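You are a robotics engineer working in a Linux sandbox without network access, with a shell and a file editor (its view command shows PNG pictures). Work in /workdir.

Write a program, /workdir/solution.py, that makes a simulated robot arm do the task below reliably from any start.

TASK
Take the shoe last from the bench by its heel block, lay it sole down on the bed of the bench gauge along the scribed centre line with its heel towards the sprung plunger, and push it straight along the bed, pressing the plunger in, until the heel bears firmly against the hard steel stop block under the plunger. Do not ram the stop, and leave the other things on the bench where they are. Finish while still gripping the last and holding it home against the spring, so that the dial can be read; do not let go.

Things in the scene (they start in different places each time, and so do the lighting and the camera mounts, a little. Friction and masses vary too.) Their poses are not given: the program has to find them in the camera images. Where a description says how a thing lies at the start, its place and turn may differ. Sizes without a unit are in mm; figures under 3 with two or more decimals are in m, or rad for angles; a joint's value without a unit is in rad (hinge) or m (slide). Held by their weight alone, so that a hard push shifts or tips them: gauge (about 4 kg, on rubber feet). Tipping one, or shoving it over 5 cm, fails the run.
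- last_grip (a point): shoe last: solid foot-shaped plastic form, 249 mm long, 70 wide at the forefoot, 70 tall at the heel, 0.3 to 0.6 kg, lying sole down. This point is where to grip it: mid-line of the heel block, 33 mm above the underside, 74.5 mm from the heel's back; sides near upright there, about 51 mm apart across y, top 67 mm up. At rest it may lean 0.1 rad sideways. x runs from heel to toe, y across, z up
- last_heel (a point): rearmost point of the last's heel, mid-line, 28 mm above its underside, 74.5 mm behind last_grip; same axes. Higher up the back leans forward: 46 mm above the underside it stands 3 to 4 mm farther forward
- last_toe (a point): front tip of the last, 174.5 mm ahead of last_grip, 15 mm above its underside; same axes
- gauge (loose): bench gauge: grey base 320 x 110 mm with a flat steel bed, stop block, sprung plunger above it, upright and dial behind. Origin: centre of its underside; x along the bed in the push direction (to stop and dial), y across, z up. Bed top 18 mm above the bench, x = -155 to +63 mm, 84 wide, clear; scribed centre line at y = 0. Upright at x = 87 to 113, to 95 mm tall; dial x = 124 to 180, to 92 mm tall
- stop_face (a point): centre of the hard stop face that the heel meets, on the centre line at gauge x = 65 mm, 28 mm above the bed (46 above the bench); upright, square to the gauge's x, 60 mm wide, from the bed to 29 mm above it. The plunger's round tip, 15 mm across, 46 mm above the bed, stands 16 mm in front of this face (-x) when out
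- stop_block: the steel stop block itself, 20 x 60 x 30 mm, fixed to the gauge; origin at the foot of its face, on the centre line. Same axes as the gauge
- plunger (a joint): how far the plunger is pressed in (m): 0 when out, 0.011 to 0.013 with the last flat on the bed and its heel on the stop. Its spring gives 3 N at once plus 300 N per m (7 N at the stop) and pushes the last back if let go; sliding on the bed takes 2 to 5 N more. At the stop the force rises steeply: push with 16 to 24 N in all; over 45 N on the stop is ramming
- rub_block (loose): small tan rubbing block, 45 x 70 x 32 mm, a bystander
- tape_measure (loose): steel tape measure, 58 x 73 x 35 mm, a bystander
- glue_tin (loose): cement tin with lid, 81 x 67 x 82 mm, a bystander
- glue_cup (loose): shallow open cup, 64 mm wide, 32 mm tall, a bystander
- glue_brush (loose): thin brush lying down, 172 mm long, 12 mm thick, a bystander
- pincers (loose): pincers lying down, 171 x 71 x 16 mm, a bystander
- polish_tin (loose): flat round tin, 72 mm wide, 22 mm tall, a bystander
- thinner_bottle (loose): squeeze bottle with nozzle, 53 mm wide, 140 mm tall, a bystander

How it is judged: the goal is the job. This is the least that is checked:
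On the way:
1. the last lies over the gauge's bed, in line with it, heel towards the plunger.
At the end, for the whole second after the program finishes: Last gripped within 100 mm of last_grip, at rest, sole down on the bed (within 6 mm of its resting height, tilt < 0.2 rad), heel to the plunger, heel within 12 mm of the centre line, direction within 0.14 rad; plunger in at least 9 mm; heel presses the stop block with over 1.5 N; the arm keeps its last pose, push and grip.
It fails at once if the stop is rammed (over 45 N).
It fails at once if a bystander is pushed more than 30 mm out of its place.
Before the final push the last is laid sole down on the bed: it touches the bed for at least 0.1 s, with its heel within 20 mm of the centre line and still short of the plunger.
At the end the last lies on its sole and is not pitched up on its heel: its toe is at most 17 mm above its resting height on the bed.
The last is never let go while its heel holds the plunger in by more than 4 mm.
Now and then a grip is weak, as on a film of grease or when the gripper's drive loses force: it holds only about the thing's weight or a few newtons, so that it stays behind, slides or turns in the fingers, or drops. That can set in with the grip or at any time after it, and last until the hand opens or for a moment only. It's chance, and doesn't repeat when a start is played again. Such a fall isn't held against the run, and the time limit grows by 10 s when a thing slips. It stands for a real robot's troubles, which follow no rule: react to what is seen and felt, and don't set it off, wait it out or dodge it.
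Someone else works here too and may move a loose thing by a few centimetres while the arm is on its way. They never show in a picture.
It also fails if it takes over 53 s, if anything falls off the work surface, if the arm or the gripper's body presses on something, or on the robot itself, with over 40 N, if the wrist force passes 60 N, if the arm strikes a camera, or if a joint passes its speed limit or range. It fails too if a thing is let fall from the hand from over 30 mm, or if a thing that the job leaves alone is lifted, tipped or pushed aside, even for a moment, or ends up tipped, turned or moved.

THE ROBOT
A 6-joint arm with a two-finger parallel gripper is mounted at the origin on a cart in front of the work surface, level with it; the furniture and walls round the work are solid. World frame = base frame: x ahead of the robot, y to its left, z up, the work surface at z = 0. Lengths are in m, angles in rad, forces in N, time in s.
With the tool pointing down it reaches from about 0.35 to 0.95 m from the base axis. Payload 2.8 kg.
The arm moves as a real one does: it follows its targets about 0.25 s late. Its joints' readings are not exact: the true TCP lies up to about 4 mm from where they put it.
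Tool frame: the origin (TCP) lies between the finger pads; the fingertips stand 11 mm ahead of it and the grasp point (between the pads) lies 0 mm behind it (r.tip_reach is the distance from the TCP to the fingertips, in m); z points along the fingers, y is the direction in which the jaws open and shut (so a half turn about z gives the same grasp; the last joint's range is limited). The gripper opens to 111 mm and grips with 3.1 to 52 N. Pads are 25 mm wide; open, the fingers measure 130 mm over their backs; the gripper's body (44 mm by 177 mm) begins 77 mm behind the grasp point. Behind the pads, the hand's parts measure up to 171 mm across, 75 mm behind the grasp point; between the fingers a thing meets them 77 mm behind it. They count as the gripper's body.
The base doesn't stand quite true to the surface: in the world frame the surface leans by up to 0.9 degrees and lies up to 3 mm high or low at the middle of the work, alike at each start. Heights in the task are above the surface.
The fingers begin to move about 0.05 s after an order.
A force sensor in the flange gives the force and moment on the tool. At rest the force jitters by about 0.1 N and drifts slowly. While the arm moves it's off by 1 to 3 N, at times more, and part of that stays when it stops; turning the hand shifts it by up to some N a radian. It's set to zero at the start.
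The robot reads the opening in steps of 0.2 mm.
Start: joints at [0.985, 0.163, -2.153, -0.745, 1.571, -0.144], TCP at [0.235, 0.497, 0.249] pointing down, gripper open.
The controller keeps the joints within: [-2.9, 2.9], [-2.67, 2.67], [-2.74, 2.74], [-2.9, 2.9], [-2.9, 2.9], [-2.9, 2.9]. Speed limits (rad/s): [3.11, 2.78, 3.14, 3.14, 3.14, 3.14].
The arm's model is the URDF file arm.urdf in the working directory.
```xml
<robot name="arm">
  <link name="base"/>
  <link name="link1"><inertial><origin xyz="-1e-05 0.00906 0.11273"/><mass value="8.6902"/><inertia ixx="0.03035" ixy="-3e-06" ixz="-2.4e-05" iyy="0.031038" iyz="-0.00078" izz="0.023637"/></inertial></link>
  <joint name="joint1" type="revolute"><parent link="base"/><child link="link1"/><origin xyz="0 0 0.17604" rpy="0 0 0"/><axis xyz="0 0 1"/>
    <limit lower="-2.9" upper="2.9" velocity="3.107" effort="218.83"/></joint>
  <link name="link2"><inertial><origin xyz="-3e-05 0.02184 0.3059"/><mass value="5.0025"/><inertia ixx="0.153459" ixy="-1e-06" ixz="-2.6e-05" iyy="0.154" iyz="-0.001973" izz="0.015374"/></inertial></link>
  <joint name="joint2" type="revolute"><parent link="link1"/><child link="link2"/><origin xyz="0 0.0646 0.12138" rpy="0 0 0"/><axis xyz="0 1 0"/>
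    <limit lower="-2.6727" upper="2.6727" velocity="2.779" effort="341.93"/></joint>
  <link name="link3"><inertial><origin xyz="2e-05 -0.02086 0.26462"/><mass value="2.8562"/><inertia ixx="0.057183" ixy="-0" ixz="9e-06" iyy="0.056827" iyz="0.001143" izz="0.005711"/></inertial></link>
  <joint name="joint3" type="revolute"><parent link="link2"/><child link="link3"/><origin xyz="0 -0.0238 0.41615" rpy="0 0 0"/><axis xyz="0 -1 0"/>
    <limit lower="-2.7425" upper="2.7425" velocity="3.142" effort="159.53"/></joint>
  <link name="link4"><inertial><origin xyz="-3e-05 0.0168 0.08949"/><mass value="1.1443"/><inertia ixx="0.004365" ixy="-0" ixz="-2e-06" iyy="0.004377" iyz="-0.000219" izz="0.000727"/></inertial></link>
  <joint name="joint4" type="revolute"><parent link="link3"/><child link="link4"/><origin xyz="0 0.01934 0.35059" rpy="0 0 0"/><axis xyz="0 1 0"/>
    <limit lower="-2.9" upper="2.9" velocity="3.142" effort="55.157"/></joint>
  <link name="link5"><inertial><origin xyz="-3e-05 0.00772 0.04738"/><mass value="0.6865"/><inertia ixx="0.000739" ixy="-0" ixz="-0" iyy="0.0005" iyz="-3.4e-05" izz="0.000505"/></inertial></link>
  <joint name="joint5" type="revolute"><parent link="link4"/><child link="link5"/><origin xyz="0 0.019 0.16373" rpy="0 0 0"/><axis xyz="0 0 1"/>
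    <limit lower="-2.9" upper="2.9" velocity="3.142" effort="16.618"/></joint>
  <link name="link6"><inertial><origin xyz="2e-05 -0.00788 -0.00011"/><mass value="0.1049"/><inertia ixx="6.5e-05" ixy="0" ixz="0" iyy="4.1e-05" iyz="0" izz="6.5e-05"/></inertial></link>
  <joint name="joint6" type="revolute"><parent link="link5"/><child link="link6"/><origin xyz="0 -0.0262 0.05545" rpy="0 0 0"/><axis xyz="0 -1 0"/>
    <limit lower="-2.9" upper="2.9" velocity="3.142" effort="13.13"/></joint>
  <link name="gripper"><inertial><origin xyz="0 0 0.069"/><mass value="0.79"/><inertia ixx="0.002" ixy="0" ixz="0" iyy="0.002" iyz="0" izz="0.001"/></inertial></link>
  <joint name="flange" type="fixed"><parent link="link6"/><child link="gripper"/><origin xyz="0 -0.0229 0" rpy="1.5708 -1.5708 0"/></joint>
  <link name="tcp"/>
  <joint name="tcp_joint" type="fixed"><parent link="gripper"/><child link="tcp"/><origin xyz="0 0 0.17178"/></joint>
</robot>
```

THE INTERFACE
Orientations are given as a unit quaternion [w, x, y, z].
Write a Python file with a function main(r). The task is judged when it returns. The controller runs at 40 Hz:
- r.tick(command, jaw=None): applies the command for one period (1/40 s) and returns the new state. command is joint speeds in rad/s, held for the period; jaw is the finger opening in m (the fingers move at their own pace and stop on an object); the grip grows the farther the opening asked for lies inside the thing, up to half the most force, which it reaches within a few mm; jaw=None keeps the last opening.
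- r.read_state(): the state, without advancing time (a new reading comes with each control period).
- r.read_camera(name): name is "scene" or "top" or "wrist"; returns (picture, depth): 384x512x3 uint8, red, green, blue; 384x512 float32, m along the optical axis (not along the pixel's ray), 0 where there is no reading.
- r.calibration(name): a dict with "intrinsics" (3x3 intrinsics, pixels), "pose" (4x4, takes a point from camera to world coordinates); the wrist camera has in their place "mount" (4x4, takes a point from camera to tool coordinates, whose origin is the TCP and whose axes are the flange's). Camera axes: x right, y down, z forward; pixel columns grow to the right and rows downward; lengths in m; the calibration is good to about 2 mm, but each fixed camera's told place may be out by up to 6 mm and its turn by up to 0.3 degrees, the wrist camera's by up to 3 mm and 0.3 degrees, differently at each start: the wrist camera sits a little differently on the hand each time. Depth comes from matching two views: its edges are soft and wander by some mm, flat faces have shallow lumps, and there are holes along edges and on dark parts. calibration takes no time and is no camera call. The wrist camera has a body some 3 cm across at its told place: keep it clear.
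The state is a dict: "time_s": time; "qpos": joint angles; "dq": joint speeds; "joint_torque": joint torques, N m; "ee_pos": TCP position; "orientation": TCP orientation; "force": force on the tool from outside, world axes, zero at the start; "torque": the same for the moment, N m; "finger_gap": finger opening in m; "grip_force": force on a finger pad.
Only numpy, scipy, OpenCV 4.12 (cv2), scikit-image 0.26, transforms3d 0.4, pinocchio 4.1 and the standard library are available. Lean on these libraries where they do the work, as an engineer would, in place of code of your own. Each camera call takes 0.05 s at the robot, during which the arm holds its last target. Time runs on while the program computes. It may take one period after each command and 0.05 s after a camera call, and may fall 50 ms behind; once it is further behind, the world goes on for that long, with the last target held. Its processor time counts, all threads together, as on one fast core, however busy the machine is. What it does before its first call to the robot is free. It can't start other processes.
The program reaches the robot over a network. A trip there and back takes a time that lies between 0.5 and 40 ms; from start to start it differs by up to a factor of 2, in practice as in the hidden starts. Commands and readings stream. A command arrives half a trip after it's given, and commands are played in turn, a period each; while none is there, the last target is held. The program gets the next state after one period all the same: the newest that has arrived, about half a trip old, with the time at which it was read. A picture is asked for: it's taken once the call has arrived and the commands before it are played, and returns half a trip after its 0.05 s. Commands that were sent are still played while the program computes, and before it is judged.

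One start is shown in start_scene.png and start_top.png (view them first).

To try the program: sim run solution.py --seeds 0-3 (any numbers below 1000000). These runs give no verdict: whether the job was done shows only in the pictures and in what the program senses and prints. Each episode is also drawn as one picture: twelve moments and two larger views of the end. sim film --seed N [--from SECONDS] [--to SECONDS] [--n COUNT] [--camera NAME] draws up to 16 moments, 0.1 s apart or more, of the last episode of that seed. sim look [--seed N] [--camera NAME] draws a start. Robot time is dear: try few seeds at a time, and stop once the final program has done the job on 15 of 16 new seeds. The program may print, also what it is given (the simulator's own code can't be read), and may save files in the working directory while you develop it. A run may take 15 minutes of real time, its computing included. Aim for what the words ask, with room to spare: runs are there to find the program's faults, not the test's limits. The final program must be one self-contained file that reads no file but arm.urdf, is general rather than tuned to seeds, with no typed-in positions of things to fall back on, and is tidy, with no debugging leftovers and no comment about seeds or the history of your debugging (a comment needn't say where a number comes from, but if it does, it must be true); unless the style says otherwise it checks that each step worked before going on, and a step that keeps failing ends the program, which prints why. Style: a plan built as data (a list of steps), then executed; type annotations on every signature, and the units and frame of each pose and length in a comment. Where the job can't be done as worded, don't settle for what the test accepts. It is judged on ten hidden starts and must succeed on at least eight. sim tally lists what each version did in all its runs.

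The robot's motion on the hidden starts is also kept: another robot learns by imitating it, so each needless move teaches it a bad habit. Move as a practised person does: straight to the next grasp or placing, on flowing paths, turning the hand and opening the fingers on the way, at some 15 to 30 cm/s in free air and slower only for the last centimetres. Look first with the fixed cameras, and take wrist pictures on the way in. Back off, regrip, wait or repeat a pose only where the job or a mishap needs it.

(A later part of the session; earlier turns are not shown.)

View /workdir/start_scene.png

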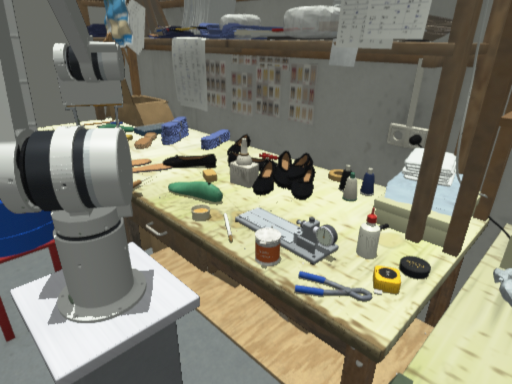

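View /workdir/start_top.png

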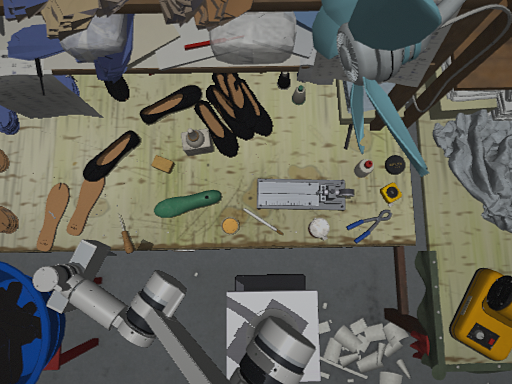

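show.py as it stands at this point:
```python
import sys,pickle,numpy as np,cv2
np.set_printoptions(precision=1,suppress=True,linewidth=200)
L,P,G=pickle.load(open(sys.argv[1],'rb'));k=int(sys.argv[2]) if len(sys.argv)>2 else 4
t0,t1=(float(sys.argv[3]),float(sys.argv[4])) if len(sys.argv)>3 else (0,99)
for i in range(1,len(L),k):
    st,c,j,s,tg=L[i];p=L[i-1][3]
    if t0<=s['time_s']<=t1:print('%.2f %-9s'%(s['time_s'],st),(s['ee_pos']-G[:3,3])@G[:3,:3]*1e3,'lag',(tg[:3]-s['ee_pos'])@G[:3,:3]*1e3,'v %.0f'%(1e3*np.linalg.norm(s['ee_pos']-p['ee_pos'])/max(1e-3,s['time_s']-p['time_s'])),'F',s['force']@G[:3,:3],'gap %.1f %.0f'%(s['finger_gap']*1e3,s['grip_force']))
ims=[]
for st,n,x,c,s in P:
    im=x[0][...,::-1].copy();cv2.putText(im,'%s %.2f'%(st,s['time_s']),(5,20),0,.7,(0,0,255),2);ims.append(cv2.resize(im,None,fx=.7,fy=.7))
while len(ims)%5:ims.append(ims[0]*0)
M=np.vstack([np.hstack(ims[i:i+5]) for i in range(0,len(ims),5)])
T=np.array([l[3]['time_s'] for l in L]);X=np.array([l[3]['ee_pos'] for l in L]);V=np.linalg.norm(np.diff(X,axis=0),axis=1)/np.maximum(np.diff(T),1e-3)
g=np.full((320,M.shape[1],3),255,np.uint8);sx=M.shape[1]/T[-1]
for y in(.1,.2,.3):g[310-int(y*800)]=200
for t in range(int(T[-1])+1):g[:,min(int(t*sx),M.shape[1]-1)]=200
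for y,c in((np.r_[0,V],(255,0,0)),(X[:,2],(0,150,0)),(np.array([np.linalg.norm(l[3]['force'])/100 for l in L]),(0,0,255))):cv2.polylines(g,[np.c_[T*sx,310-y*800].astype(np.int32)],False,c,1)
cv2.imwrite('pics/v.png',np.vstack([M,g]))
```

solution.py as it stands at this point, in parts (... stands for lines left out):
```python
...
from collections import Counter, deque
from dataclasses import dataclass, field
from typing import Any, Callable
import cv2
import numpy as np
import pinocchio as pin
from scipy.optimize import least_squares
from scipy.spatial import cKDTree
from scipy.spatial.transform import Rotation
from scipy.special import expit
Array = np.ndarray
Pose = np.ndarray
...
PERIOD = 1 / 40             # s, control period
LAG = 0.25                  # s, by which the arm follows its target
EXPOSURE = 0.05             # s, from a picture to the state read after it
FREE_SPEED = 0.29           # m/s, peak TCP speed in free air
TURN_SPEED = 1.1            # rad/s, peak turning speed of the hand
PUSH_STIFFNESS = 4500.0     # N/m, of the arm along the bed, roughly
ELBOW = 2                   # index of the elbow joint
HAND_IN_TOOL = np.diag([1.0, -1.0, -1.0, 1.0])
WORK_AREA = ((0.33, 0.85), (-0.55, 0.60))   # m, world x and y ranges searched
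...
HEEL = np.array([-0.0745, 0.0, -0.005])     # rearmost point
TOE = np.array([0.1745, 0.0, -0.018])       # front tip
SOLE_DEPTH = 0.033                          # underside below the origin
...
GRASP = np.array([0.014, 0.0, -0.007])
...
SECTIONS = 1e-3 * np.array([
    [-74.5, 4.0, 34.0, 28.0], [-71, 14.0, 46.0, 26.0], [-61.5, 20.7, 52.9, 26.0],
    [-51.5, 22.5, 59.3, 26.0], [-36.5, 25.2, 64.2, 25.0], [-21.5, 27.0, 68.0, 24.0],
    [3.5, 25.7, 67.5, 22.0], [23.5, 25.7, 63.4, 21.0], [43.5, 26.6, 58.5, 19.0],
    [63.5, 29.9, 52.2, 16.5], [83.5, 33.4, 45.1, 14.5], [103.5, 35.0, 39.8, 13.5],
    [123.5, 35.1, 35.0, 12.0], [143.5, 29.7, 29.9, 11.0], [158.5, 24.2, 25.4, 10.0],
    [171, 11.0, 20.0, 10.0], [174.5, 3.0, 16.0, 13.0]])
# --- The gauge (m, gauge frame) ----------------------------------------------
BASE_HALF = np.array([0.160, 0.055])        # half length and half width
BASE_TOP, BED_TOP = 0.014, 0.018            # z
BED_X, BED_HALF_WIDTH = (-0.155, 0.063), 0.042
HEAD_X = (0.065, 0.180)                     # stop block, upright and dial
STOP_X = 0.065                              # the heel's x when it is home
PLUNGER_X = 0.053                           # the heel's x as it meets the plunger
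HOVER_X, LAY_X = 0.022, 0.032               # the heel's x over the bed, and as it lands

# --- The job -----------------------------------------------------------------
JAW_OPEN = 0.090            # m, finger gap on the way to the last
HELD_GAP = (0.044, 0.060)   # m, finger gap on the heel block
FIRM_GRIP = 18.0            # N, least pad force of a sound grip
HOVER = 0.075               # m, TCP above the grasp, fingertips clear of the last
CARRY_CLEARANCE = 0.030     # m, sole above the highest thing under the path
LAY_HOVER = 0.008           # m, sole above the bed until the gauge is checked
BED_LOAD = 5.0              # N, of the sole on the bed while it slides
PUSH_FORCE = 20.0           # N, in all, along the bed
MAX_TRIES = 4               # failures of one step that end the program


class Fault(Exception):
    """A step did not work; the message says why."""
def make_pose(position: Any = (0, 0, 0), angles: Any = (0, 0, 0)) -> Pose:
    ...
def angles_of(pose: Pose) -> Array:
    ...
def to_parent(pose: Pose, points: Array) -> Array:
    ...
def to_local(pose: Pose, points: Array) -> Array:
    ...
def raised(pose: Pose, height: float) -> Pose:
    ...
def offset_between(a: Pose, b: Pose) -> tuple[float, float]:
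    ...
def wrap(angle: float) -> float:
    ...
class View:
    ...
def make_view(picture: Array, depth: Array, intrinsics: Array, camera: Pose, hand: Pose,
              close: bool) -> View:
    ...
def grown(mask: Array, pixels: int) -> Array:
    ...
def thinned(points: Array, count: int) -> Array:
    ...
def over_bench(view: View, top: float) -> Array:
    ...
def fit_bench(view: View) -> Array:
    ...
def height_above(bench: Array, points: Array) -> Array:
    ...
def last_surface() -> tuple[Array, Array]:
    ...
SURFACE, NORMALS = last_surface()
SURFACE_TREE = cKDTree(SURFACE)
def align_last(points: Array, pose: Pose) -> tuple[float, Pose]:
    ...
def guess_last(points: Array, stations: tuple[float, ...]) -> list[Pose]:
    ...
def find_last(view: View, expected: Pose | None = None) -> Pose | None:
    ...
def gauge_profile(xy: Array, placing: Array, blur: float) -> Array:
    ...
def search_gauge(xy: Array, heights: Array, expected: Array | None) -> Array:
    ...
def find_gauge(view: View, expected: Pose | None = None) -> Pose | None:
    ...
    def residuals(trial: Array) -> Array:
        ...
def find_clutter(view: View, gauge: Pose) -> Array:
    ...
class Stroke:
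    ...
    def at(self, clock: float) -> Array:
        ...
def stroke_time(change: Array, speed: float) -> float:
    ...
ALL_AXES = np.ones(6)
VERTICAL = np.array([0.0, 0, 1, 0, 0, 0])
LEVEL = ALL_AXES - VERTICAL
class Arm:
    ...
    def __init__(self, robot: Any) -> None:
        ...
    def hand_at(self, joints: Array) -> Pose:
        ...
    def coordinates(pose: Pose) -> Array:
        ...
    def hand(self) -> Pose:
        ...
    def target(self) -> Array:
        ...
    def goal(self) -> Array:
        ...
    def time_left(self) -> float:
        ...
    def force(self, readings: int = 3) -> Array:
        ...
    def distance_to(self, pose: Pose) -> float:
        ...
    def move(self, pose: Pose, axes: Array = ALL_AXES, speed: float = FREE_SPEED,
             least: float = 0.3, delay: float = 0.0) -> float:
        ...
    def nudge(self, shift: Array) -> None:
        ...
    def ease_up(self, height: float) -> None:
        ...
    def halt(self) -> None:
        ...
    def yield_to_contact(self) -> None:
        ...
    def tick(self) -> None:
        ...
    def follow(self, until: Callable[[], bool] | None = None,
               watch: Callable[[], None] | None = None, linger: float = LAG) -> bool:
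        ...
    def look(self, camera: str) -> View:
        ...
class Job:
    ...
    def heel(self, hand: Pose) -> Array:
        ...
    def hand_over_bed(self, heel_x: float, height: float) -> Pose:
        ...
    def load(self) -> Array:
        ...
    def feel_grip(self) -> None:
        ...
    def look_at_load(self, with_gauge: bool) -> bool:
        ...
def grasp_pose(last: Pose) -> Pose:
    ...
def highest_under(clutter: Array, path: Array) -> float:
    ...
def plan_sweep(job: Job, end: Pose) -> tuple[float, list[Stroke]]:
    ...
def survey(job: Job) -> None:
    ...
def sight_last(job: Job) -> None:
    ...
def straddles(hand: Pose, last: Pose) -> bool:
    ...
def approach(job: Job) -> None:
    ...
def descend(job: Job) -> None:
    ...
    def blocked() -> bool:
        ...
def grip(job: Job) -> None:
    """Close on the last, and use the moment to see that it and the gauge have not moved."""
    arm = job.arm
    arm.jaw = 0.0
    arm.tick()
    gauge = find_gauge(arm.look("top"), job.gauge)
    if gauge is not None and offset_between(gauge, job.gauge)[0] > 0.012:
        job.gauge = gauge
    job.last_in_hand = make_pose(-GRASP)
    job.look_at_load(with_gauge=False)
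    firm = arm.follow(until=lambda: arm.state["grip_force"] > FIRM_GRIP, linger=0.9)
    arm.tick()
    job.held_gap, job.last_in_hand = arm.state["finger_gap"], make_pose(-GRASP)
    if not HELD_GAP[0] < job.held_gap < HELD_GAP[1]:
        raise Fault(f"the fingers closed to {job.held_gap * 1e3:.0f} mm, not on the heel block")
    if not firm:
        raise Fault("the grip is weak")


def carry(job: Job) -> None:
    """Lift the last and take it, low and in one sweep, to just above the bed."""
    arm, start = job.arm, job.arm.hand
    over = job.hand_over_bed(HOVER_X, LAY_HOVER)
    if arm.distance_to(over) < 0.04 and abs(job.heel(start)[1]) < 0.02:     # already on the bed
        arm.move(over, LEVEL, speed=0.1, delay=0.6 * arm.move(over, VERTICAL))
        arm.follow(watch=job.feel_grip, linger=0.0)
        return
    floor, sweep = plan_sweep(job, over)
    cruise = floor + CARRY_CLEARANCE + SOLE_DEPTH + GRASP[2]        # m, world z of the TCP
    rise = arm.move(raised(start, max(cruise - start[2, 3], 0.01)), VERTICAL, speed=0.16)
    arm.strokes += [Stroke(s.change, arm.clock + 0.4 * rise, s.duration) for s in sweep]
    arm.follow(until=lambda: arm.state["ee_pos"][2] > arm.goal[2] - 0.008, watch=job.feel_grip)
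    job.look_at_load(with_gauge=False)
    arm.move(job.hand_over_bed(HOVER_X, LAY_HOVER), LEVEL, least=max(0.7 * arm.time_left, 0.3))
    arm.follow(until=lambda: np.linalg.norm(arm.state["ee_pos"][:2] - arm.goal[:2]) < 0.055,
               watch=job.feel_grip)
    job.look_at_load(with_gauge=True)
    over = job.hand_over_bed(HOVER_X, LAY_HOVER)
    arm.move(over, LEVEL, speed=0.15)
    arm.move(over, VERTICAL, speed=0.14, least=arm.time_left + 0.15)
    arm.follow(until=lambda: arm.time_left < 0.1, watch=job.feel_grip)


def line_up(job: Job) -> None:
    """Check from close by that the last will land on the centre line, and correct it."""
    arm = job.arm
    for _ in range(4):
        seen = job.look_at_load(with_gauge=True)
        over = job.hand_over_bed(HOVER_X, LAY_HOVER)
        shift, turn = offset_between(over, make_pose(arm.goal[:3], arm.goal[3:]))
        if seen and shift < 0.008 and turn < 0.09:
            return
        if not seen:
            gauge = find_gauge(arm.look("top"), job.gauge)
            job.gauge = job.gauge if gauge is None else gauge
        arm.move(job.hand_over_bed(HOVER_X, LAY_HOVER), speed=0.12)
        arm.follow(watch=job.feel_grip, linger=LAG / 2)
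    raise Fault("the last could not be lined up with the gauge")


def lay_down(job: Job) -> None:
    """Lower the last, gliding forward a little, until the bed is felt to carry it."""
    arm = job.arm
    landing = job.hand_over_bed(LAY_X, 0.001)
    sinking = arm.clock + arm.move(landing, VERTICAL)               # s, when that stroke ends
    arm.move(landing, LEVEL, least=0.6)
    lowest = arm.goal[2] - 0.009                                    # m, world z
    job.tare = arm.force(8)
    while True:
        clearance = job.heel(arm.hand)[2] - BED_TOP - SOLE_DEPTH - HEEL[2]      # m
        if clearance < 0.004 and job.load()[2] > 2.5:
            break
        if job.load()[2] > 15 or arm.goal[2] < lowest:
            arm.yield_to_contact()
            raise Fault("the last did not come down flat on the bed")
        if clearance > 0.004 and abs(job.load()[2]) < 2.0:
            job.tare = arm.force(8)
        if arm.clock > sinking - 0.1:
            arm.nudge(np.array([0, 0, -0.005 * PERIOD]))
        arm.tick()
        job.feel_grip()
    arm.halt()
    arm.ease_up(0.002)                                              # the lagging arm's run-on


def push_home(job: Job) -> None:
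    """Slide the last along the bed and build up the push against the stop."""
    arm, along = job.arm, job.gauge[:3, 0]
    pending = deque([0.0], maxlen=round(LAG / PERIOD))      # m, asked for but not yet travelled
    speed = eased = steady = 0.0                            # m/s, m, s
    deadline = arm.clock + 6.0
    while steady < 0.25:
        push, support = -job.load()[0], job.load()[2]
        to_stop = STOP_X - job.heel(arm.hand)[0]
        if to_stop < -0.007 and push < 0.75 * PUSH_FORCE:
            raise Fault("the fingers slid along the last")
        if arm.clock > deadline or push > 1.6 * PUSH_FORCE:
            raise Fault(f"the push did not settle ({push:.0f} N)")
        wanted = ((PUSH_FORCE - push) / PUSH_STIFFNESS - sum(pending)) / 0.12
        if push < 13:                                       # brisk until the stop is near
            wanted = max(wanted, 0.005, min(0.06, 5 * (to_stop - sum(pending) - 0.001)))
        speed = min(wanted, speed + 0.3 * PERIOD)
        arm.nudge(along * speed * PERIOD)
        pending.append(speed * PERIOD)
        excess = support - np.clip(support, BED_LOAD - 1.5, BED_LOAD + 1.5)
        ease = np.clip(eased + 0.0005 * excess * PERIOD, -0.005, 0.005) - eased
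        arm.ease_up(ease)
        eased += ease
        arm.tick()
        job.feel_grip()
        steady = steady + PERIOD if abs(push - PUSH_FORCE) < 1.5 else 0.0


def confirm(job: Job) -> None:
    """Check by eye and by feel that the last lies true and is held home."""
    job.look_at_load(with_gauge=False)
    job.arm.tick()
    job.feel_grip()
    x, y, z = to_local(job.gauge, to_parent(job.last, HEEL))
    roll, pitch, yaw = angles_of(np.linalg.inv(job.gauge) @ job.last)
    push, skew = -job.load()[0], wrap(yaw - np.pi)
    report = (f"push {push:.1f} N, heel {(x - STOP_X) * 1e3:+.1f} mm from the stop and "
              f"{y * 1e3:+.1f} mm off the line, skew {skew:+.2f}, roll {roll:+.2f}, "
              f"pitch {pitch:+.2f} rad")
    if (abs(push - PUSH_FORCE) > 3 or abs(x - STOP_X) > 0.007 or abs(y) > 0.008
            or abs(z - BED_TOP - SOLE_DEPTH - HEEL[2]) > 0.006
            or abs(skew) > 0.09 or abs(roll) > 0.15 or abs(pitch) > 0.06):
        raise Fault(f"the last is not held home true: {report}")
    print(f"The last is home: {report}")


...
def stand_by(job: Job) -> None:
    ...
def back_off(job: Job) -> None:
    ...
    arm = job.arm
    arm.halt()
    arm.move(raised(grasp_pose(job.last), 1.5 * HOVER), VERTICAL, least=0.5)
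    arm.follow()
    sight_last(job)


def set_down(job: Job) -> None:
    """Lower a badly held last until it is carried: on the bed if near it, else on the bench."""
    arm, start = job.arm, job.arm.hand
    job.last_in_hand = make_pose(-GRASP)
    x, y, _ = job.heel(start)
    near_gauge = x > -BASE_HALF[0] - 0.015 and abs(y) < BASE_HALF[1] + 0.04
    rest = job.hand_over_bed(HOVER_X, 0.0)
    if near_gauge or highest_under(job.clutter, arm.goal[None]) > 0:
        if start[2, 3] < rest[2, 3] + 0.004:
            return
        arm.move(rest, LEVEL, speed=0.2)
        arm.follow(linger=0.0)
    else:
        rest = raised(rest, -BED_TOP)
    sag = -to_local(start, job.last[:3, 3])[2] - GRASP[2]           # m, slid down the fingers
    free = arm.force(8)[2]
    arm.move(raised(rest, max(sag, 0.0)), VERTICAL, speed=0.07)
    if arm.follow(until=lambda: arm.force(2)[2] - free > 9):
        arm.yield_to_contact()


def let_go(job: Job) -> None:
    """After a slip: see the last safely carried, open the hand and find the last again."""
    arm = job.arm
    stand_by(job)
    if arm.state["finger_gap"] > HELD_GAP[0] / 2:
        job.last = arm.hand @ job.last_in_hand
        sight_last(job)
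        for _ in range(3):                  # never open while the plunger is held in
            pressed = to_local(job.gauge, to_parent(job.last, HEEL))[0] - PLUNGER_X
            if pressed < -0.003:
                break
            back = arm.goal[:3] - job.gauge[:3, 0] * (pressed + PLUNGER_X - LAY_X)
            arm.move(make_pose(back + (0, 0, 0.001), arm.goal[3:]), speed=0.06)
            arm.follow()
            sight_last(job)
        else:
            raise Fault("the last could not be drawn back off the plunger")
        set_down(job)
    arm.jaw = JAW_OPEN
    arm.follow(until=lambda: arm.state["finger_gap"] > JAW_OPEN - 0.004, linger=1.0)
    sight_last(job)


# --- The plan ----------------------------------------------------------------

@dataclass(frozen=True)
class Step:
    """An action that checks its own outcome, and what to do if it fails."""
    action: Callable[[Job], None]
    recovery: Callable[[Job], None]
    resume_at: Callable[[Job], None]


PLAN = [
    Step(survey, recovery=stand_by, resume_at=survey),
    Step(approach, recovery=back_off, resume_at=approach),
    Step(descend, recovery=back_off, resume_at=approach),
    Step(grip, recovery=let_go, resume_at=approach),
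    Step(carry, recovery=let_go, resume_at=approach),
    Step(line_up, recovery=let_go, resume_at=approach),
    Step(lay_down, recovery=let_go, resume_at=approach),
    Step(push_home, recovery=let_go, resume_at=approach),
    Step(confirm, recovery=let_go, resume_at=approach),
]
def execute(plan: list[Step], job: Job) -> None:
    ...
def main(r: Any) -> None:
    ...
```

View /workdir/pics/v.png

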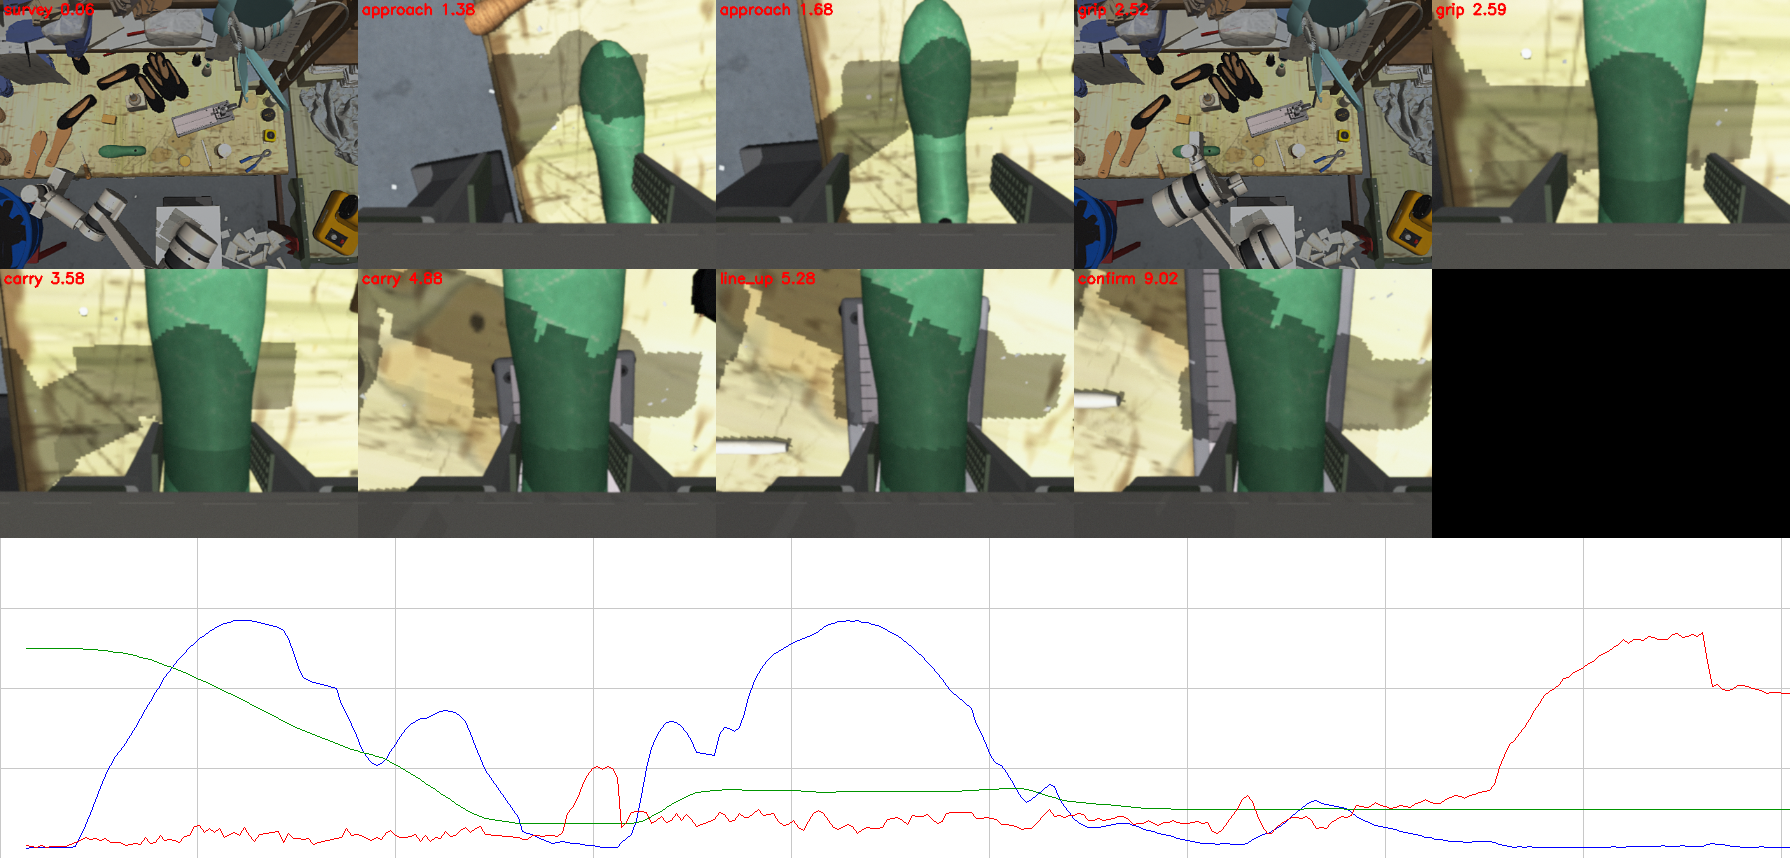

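```bash
cd /workdir; cat > ed.py <<'E'
s=open('solution.py').read()
def rep(a,b):
    global s
    assert s.count(a)==1,a
    s=s.replace(a,b)
def between(a,b,new):
    global s
    i=s.index(a);j=s.index(b,i);s=s[:i]+new+s[j:]
def save(): open('solution.py','w').write(s)
E
python - <<'E'
from ed import *
between("BED_LOAD =","MAX_TRIES",'''GLIDE_SPEED = 0.015         # m/s, along the bed as the last lands
BED_LOAD = (9.0, 17.0)      # N, of the sole on the bed; it also keeps the gauge from sliding
PUSH_FORCE = 19.5           # N, in all, along the bed
FIRM_PUSH = (16.0, 24.0)    # N, range of a push that holds the last home
''')
rep("HOVER_X, LAY_X = 0.022, 0.032               # the heel's x over the bed, and as it lands","HOVER_X, LAY_X = 0.022, 0.040               # the heel's x over the bed, and by landing")
between("def lay_down","def confirm",'''def lay_down(job: Job) -> None:
    """Lower the last, gliding forward a little, until the bed is felt to carry it."""
    arm = job.arm
    landing = job.hand_over_bed(HOVER_X, -0.0015)           # the joints stick short of it
    sinking = arm.clock + arm.move(landing, least=0.35)     # s, when that stroke ends
    lowest = arm.goal[2] - 0.007                            # m, world z
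    glided = 0.0                                            # m
    job.tare = arm.force(8)
    while True:
        clearance = job.heel(arm.hand)[2] - BED_TOP - SOLE_DEPTH - HEEL[2]      # m
        if clearance < 0.004 and job.load()[2] > 3.0:
            return
        if job.load()[2] > 15 or arm.goal[2] < lowest:
            arm.yield_to_contact()
            raise Fault("the last did not come down flat on the bed")
        if clearance > 0.004 and abs(job.load()[2]) < 2.0:
            job.tare = arm.force(8)
        if arm.clock > sinking - 0.05:
            arm.nudge(np.array([0, 0, -0.004 * PERIOD]))
        if HOVER_X + glided < LAY_X:
            glided += GLIDE_SPEED * PERIOD
            arm.nudge(job.gauge[:3, 0] * GLIDE_SPEED * PERIOD)
        arm.tick()
        job.feel_grip()


def push_home(job: Job) -> None:
    """Slide the last along the bed and build up the push against the stop."""
    arm, along = job.arm, job.gauge[:3, 0]
    arm.halt()
    speed = GLIDE_SPEED                                     # m/s
    pending = deque([0.0], maxlen=round(LAG / PERIOD))      # m, asked for but not yet travelled
    eased = steady = firm = 0.0                             # m, s, s
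    deadline = arm.clock + 6.0
    while steady < 0.3 and firm < 1.2:                      # the second ends it if the gauge creeps
        push, support = -job.load()[0], job.load()[2]
        to_stop = STOP_X - job.heel(arm.hand)[0]
        if to_stop < -0.007 and push < 0.7 * PUSH_FORCE:
            raise Fault("the fingers slid along the last")
        if arm.clock > deadline or push > 1.6 * PUSH_FORCE:
            raise Fault(f"the push did not settle ({push:.0f} N)")
        wanted = ((PUSH_FORCE - push) / PUSH_STIFFNESS - sum(pending)) / 0.12
        if push < 13:                                       # brisk until the stop is near
            wanted = max(wanted, 0.005, min(0.05, 5 * (to_stop - sum(pending) - 0.001)))
        speed = min(wanted, speed + 0.15 * PERIOD)
        arm.nudge(along * speed * PERIOD)
        pending.append(speed * PERIOD)
        excess = support - np.clip(support, *BED_LOAD)
        ease = np.clip(eased + 0.0003 * excess * PERIOD, -0.003, 0.003) - eased
        arm.ease_up(ease)
        eased += ease
        arm.tick()
        job.feel_grip()
        steady = steady + PERIOD if abs(push - PUSH_FORCE) < 1.5 else 0.0
        firm = firm + PERIOD if FIRM_PUSH[0] < push < FIRM_PUSH[1] else 0.0


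''')
rep('''    job.look_at_load(with_gauge=False)
    job.arm.tick()''','''    job.look_at_load(with_gauge=True)
    job.arm.tick()''')
rep("if (abs(push - PUSH_FORCE) > 3 or abs(x - STOP_X) > 0.007 or abs(y) > 0.008\n","if (not FIRM_PUSH[0] < push < FIRM_PUSH[1] or abs(x - STOP_X) > 0.008 or abs(y) > 0.009\n")
rep('''    firm = arm.follow(until=lambda: arm.state["grip_force"] > FIRM_GRIP, linger=0.9)
    arm.tick()
''','''    firm = arm.follow(until=lambda: arm.state["grip_force"] > FIRM_GRIP, linger=0.9)
    arm.yield_to_contact()
    arm.tick()
''')
rep('''        set_down(job)
    arm.jaw = JAW_OPEN
    arm.follow(until=lambda: arm.state["finger_gap"] > JAW_OPEN - 0.004, linger=1.0)
    sight_last(job)
''','''        set_down(job)
    reopen(job)
''')
rep('''def set_down(''','''def reopen(job: Job) -> None:
    """Open the hand and find the last again."""
    arm = job.arm
    arm.jaw = JAW_OPEN
    arm.follow(until=lambda: arm.state["finger_gap"] > JAW_OPEN - 0.004, linger=1.0)
    sight_last(job)


def set_down(''')
rep("Step(grip, recovery=let_go","Step(grip, recovery=reopen")
rep("pressed + PLUNGER_X - LAY_X","pressed + PLUNGER_X - HOVER_X - 0.01")
save()
E
cat solution.py harness.txt > dev.py; sim run dev.py --seeds 3-6 | tee out.txt | grep -vE 'survey|approach last|grip '; for f in $(grep -o 'data/run.*pkl' out.txt); do python show.py $f 5 | grep -E 'lay|push|conf'; echo; done
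```

```text
seed 3: ran (9.77 s)
  peaks (forces smoothed over 0.04 s; joint_speed as a share of its limit): {'wrist_N': 20.61, 'joint_speed': 0.31}; upsets: ['shoe_last was moved 25 mm at 1.0 s']
  printed:
       4.01 carry last 472.8 271.4 75.8 | -0.081 0.018 1.771   inhand -11.6 0.5 4.7 | 0.045 0.016 -0.001
       5.11 carry last 550.4 20.8 74.4 | 0.031 0.008 1.567   inhand -11.9 0.4 4.8 | 0.033 0.019 0.003
       5.11 carry GAUGE 564.4 -67.9 3.1 | -0.007 -0.005 -1.592
       5.52 line_up last 566.6 -14.3 77.1 | 0.036 0.006 1.547   inhand -11.7 0.4 4.8 | 0.033 0.019 0.005
       5.52 line_up GAUGE 562.1 -65.8 2.8 | -0.008 -0.004 -1.602
       8.43 confirm last 565.3 -57.5 53.8 | 0.026 -0.007 1.541   inhand -12.6 0.3 4.9 | 0.029 0.017 0.006
       8.43 confirm GAUGE 562.3 -65.8 2.7 | -0.007 -0.005 -1.603
    The last is home: push 19.4 N, heel +1.3 mm from the stop and +2.5 mm off the line, skew +0.00, roll +0.02, pitch -0.01 rad
    /workdir/data/run_1799225981.552.pkl
seed 4: ran (9.09 s, 0.05 s of it while the program computed)
  peaks (forces smoothed over 0.04 s; joint_speed as a share of its limit): {'wrist_N': 21.76, 'joint_speed': 0.34}
  printed:
       3.83 carry last 457.3 248.7 73.4 | -0.063 0.017 1.261   inhand -10.2 0.1 6.3 | 0.059 0.018 0.017
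       4.46 carry last 508.4 101.5 74.0 | 0.068 0.011 1.499   inhand -11.1 0.4 6.4 | 0.083 0.019 0.007
       4.46 carry GAUGE 529.4 12.7 -0.5 | -0.004 -0.004 -1.571
       4.87 line_up last 532.6 68.0 77.9 | -0.009 0.006 1.584   inhand -11.4 -0.2 6.5 | 0.048 0.019 0.025
       4.87 line_up GAUGE 529.2 14.3 -0.2 | 0.001 -0.005 -1.575
       7.74 confirm last 534.6 23.6 50.3 | 0.025 -0.012 1.576   inhand -10.8 -0.4 6.4 | 0.039 0.011 0.028
       7.74 confirm GAUGE 526.6 14.3 -1.0 | -0.005 -0.005 -1.583
    The last is home: push 19.8 N, heel +0.3 mm from the stop and +8.9 mm off the line, skew +0.02, roll +0.02, pitch -0.02 rad
    /workdir/data/run_1799225978.325.pkl
seed 5: ran (9.06 s, 0.05 s of it while the program computed)
  peaks (forces smoothed over 0.04 s; joint_speed as a share of its limit): {'wrist_N': 29.2, 'joint_speed': 0.29}
  printed:
       3.56 carry last 439.2 279.3 74.7 | -0.121 0.004 1.606   inhand -13.7 -0.6 4.2 | 0.013 0.005 0.012
       4.88 carry last 563.1 -2.4 75.4 | 0.041 -0.002 1.807   inhand -14.2 0.0 4.3 | 0.047 0.004 -0.004
       4.88 carry GAUGE 600.1 -87.6 1.4 | -0.006 -0.001 -1.266
       5.28 line_up last 582.9 -34.9 74.4 | 0.044 0.001 1.859   inhand -12.7 -0.2 4.0 | 0.043 0.005 -0.001
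       5.28 line_up GAUGE 599.6 -85.2 1.6 | -0.005 -0.002 -1.262
       7.72 confirm last 597.9 -73.9 51.6 | 0.041 0.001 1.881   inhand -12.5 -0.2 4.2 | 0.042 0.004 -0.001
       7.72 confirm GAUGE 599.0 -85.4 1.1 | -0.006 -0.002 -1.266
    The last is home: push 20.8 N, heel -1.7 mm from the stop and +2.4 mm off the line, skew +0.01, roll +0.03, pitch -0.00 rad
    /workdir/data/run_1799225978.827.pkl
seed 6: ran (9.62 s, 0.05 s of it while the program computed)
  peaks (forces smoothed over 0.04 s; joint_speed as a share of its limit): {'wrist_N': 24.45, 'joint_speed': 0.25}
  printed:
       3.87 carry last 484.1 273.9 78.6 | -0.075 0.018 1.417   inhand -12.1 -0.7 5.6 | 0.055 0.016 0.016
       5.01 carry last 566.4 17.2 78.9 | 0.045 0.008 1.644   inhand -11.8 -0.7 5.6 | 0.054 0.019 0.015
       5.01 carry GAUGE 586.6 -70.6 4.1 | -0.006 -0.004 -1.456
       5.41 line_up last 582.1 -18.0 80.8 | 0.054 0.006 1.682   inhand -12.6 -0.8 5.8 | 0.059 0.018 0.016
       5.41 line_up GAUGE 586.1 -69.9 4.8 | -0.005 -0.005 -1.461
       8.28 confirm last 586.7 -58.7 54.5 | 0.055 -0.002 1.682   inhand -11.0 -0.7 5.6 | 0.058 0.015 0.015
       8.28 confirm GAUGE 585.4 -69.9 3.7 | -0.007 -0.004 -1.461
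    The last is home: push 19.6 N, heel -1.3 mm from the stop and +2.1 mm off the line, skew +0.00, roll +0.05, pitch -0.01 rad
    /workdir/data/run_1799225980.931.pkl
seed 3 drawn, picture: /workdir/pics/film_21_3.png
seed 4 drawn, picture: /workdir/pics/film_21_4.png
seed 5 drawn, picture: /workdir/pics/film_21_5.png
seed 6 drawn, picture: /workdir/pics/film_21_6.png
4 run
5.62 lay_down  [-63.1   1.7  61.2] lag [  1.4  -0.5 -10.2] v 65 F [ 0.  0. -6.] gap 51.3 26
5.74 lay_down  [-62.8   1.1  55.2] lag [ 2.1 -0.8 -9.1] v 33 F [-0.4 -0.4 -5.4] gap 51.3 26
5.87 lay_down  [-61.8   1.6  51.8] lag [ 2.8 -1.4 -7.1] v 30 F [-0.4 -0.3 -5.7] gap 51.3 26
5.99 lay_down  [-60.7   1.4  48. ] lag [ 3.5 -1.2 -3.8] v 31 F [-0.4 -0.8 -5.8] gap 51.3 26
6.12 push_home [-59.3   2.1  46.8] lag [ 4.3 -1.9 -2.9] v 13 F [-2.5 -1.6  5.6] gap 51.3 26
6.24 push_home [-57.6   2.5  46.8] lag [ 6.8 -2.4 -2.9] v 15 F [-2.9 -1.4  7.4] gap 51.3 26
6.37 push_home [-55.2   2.8  46.7] lag [10.5 -2.6 -2.9] v 23 F [-3.8 -0.8  8. ] gap 51.3 26
6.49 push_home [-51.2   2.9  46.7] lag [12.7 -2.7 -2.8] v 38 F [-3.3 -0.5  8.4] gap 51.3 26
6.62 push_home [-45.7   2.9  46.7] lag [13.6 -2.7 -2.8] v 46 F [-3.8 -0.1  8.8] gap 51.3 26
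6.74 push_home [-39.7   2.9  46.6] lag [12.9 -2.7 -2.8] v 48 F [-3.4 -0.3  8.1] gap 51.3 26
6.87 push_home [-33.7   2.7  46.6] lag [ 9.7 -2.6 -2.8] v 46 F [-3.6 -0.6  7.6] gap 51.3 26
6.99 push_home [-29.5   2.7  46.6] lag [ 7.4 -2.5 -2.7] v 32 F [-7.2  0.6  7.5] gap 51.3 26
7.12 push_home [-26.3   2.6  46.6] lag [ 5.4 -2.4 -2.7] v 21 F [-8.3  0.8  7.2] gap 51.3 26
7.24 push_home [-24.4   2.5  46.5] lag [ 4.1 -2.3 -2.7] v 14 F [-8.9  1.4  7.1] gap 51.3 26
7.37 push_home [-23.    2.7  46.6] lag [ 3.6 -2.5 -2.8] v 9 F [-8.6 -0.4  3.2] gap 51.3 26
7.49 push_home [-22.    2.6  46.6] lag [ 3.5 -2.5 -2.8] v 7 F [-8.5 -0.3  2.6] gap 51.3 26
7.62 push_home [-21.3   2.6  46.6] lag [ 3.5 -2.6 -2.8] v 4 F [-10.6  -0.4   2.7] gap 51.3 26
7.74 push_home [-21.2   2.7  46.6] lag [ 4.  -2.6 -2.9] v 1 F [-13.4  -1.2   3.2] gap 51.3 26
7.87 push_home [-21.    2.7  46.6] lag [ 4.  -2.7 -2.9] v 1 F [-16.1  -1.9   3.8] gap 51.3 26
7.99 push_home [-21.    2.7  46.6] lag [ 4.1 -2.7 -2.9] v 1 F [-18.2  -2.6   4.1] gap 51.3 26
8.12 push_home [-21.    2.7  46.6] lag [ 4.1 -2.7 -2.9] v 1 F [-18.7  -2.9   4.3] gap 51.3 26
8.24 push_home [-20.9   2.7  46.6] lag [ 4.1 -2.7 -2.9] v 0 F [-19.5  -3.2   4.3] gap 51.3 26
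8.45 confirm   [-20.9   2.7  46.6] lag [ 4.1 -2.7 -2.9] v 0 F [-19.8  -3.3   4.3] gap 51.3 26

4.97 lay_down  [-64.9   5.6  61.2] lag [  3.6  -3.  -11.5] v 71 F [ 0.3  0.3 -4.1] gap 51.6 26
5.09 lay_down  [-64.7   4.4  55.5] lag [  4.3  -2.3 -10.5] v 38 F [-0.6  0.1 -4.9] gap 51.6 26
5.22 lay_down  [-63.1   0.8  49.6] lag [ 4.3  1.2 -6. ] v 83 F [ 0.7  1.4 -4.2] gap 51.6 26
5.34 push_home [-62.    1.   45.4] lag [ 5.4  0.9 -2.1] v 29 F [-1.  -2.  12.3] gap 51.6 26
5.47 push_home [-60.7   2.5  45.3] lag [ 8.3 -0.6 -2.1] v 14 F [-3.7 -0.5 14.8] gap 51.6 26
5.59 push_home [-58.5   3.2  45.3] lag [12.3 -1.  -1.9] v 23 F [-5.2  0.8 18.5] gap 51.6 26
5.72 push_home [-54.6   3.7  45.2] lag [14.6 -1.  -1.7] v 38 F [-4.7  0.7 19.1] gap 51.6 26
5.84 push_home [-49.    4.4  45.3] lag [15.3 -1.3 -1.6] v 48 F [-4.   0.5 15.9] gap 51.6 26
5.97 push_home [-42.9   5.1  45.3] lag [15.4 -1.8 -1.5] v 50 F [-3.2  1.  12.8] gap 51.6 26
6.09 push_home [-36.6   5.9  45.3] lag [13.2 -2.5 -1.5] v 51 F [-3.1  1.  10.6] gap 51.6 26
6.22 push_home [-31.1   6.5  45.3] lag [ 9.8 -3.1 -1.5] v 34 F [-5.9  1.5  9.1] gap 51.6 26
6.34 push_home [-27.2   6.9  45.3] lag [ 7.3 -3.5 -1.5] v 27 F [-6.6  0.9  7.6] gap 51.6 26
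6.47 push_home [-24.5   7.1  45.3] lag [ 5.4 -3.7 -1.5] v 18 F [-7.4  1.2  6.3] gap 51.6 26
6.59 push_home [-23.1   7.2  45.3] lag [ 4.8 -3.8 -1.5] v 11 F [-8.2  1.3  6.4] gap 51.6 26
6.72 push_home [-22.1   7.3  45.3] lag [ 4.7 -3.9 -1.5] v 7 F [-8.1  1.4  5.8] gap 51.6 26
6.84 push_home [-21.1   7.4  45.3] lag [ 4.6 -4.  -1.5] v 7 F [-8.7  1.8  5.8] gap 51.6 26
6.97 push_home [-20.5   7.5  45.3] lag [ 4.7 -4.  -1.5] v 1 F [-9.7  0.8  5.9] gap 51.6 26
7.09 push_home [-20.3   7.5  45.3] lag [ 5.2 -4.1 -1.5] v 1 F [-12.9  -0.2   6.2] gap 51.6 26
7.22 push_home [-20.2   7.6  45.3] lag [ 5.3 -4.1 -1.5] v 1 F [-15.9  -0.9   6.6] gap 51.6 26
7.34 push_home [-20.1   7.6  45.3] lag [ 5.3 -4.2 -1.5] v 1 F [-18.5  -1.5   7. ] gap 51.6 26
7.47 push_home [-20.1   7.5  45.2] lag [ 5.4 -4.1 -1.5] v 0 F [-19.1   1.9   7.9] gap 51.6 26
7.59 push_home [-20.1   7.5  45.2] lag [ 5.3 -4.1 -1.5] v 0 F [-19.3   1.2   8.1] gap 51.6 26

5.40 lay_down  [-65.7  -1.6  57.5] lag [ 2.8  1.8 -6.9] v 44 F [ 0.7 -0.9 -3.9] gap 51.3 26
5.53 lay_down  [-64.9  -0.3  54.2] lag [ 3.4  0.5 -7.7] v 24 F [ 0.7 -0.9 -3.1] gap 51.3 26
5.65 lay_down  [-63.    0.5  51.2] lag [ 3.4 -0.3 -5.6] v 33 F [ 0.9 -1.7 -3.4] gap 51.3 26
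5.78 lay_down  [-61.5   0.3  47.6] lag [ 3.7 -0.1 -2.5] v 27 F [ 0.6 -1.  -2.9] gap 51.3 26
5.90 push_home [-59.3   1.   46.8] lag [ 3.7 -0.8 -2.1] v 18 F [-0.7 -1.6  3. ] gap 51.3 26
6.03 push_home [-57.4   1.4  46.7] lag [ 5.8 -1.3 -2.1] v 16 F [-2.  -1.6  5.2] gap 51.3 26
6.15 push_home [-54.7   1.7  46.7] lag [ 9.3 -1.6 -2.1] v 26 F [-1.6 -1.4  4.7] gap 51.3 26
6.28 push_home [-50.2   1.9  46.8] lag [11.  -1.9 -2.3] v 42 F [-0.8 -1.3 -0.5] gap 51.3 26
6.40 push_home [-44.5   1.9  46.7] lag [11.3 -2.2 -2.3] v 46 F [-2.  -1.3  4.3] gap 51.3 26
6.53 push_home [-38.6   1.8  46.6] lag [ 9.7 -2.2 -2.3] v 48 F [-1.4 -0.7  5.2] gap 51.3 26
6.65 push_home [-33.4   1.7  46.5] lag [ 6.9 -2.1 -2.2] v 38 F [-5.9 -0.3  8.5] gap 51.3 26
6.78 push_home [-29.5   1.7  46.5] lag [ 4.8 -2.1 -2.2] v 27 F [-7.7 -1.5  9.3] gap 51.3 26
6.90 push_home [-26.8   1.7  46.5] lag [ 3.  -2.1 -2.2] v 18 F [-9.  -1.4  9.3] gap 51.3 26
7.03 push_home [-25.    1.7  46.5] lag [ 1.8 -2.1 -2.2] v 12 F [-9.4 -1.3  9.7] gap 51.3 26
7.15 push_home [-24.1   1.7  46.4] lag [ 1.5 -2.1 -2.1] v 3 F [-13.1  -2.3  12.3] gap 51.3 26
7.28 push_home [-24.    1.7  46.4] lag [ 1.5 -2.1 -2.1] v 1 F [-15.8  -4.6  15.8] gap 51.3 26
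7.40 push_home [-23.9   1.8  46.4] lag [ 1.5 -2.  -1.9] v 0 F [-18.   -5.7  17.6] gap 51.3 26
7.53 push_home [-23.9   1.8  46.3] lag [ 1.7 -1.8 -1.8] v 0 F [-18.8  -6.5  18.1] gap 51.3 26
7.65 push_home [-23.8   1.8  46.3] lag [ 1.7 -1.6 -1.6] v 1 F [-19.6  -7.2  18.3] gap 51.3 26

5.53 lay_down  [-64.7  -0.8  58.2] lag [ 2.1  1.  -8.6] v 62 F [-0.6 -1.9 -3.9] gap 51.5 26
5.66 lay_down  [-64.   -0.4  53.4] lag [ 2.6  0.4 -7.9] v 29 F [-0.5 -1.  -3.9] gap 51.5 26
5.78 lay_down  [-62.8   0.4  50.2] lag [ 3.2 -0.4 -5.6] v 31 F [-0.6 -2.7 -3.9] gap 51.5 26
5.91 lay_down  [-61.5   0.3  46.7] lag [ 3.8 -0.2 -2.6] v 26 F [-0.7 -1.6 -4.3] gap 51.5 26
6.03 push_home [-59.7   1.2  46. ] lag [ 4.4 -1.3 -2.2] v 16 F [-2.8 -2.4  2.6] gap 51.5 26
6.16 push_home [-57.8   1.6  45.9] lag [ 7.1 -1.8 -2.2] v 17 F [-3.3 -1.9  5.5] gap 51.5 26
6.28 push_home [-55.    1.8  45.9] lag [10.5 -2.  -2.2] v 28 F [-3.9 -1.9  7.7] gap 51.5 26
6.41 push_home [-50.4   1.9  45.9] lag [12.2 -2.1 -2.2] v 42 F [-3.3 -2.1  3.6] gap 51.5 26
6.53 push_home [-44.5   1.9  45.9] lag [12.5 -2.2 -2.3] v 49 F [-2.3 -2.5  2.3] gap 51.5 26
6.66 push_home [-38.3   1.9  45.8] lag [10.5 -2.4 -2.3] v 48 F [-3.7 -2.3  5.7] gap 51.5 26
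6.78 push_home [-32.8   1.9  45.8] lag [ 7.3 -2.4 -2.2] v 39 F [-7.4 -1.4  7.2] gap 51.6 26
6.91 push_home [-29.    1.8  45.7] lag [ 5.1 -2.3 -2.2] v 26 F [-8.  -1.4  6.9] gap 51.6 26
7.03 push_home [-26.5   1.7  45.7] lag [ 3.4 -2.3 -2.2] v 17 F [-9.6 -1.7  7.6] gap 51.6 26
7.16 push_home [-24.8   1.7  45.7] lag [ 2.4 -2.3 -2.2] v 11 F [-9.6 -1.3  7.8] gap 51.6 26
7.28 push_home [-23.8   1.7  45.7] lag [ 2.3 -2.3 -2.2] v 7 F [-9.8 -1.2  8.2] gap 51.6 26
7.41 push_home [-22.9   1.7  45.7] lag [ 2.1 -2.3 -2.1] v 7 F [-10.2  -1.3   8.4] gap 51.6 26
7.53 push_home [-22.2   1.7  45.7] lag [ 2.1 -2.3 -2.1] v 5 F [-11.8  -1.4   8.6] gap 51.5 26
7.66 push_home [-22.1   1.7  45.6] lag [ 2.5 -2.3 -2.1] v 1 F [-15.   -2.5  11.1] gap 51.5 26
7.78 push_home [-22.    1.7  45.6] lag [ 2.4 -2.3 -2.1] v 1 F [-17.8  -3.3  12.5] gap 51.5 26
7.91 push_home [-21.9   1.8  45.6] lag [ 2.5 -2.3 -2.1] v 0 F [-18.8  -3.9  13.5] gap 51.5 26
8.03 push_home [-21.9   1.8  45.6] lag [ 2.6 -2.3 -2. ] v 1 F [-19.5  -4.3  13.8] gap 51.5 26
8.16 push_home [-21.9   1.8  45.6] lag [ 2.6 -2.2 -2. ] v 0 F [-20.3  -4.8  14.6] gap 51.5 26
```

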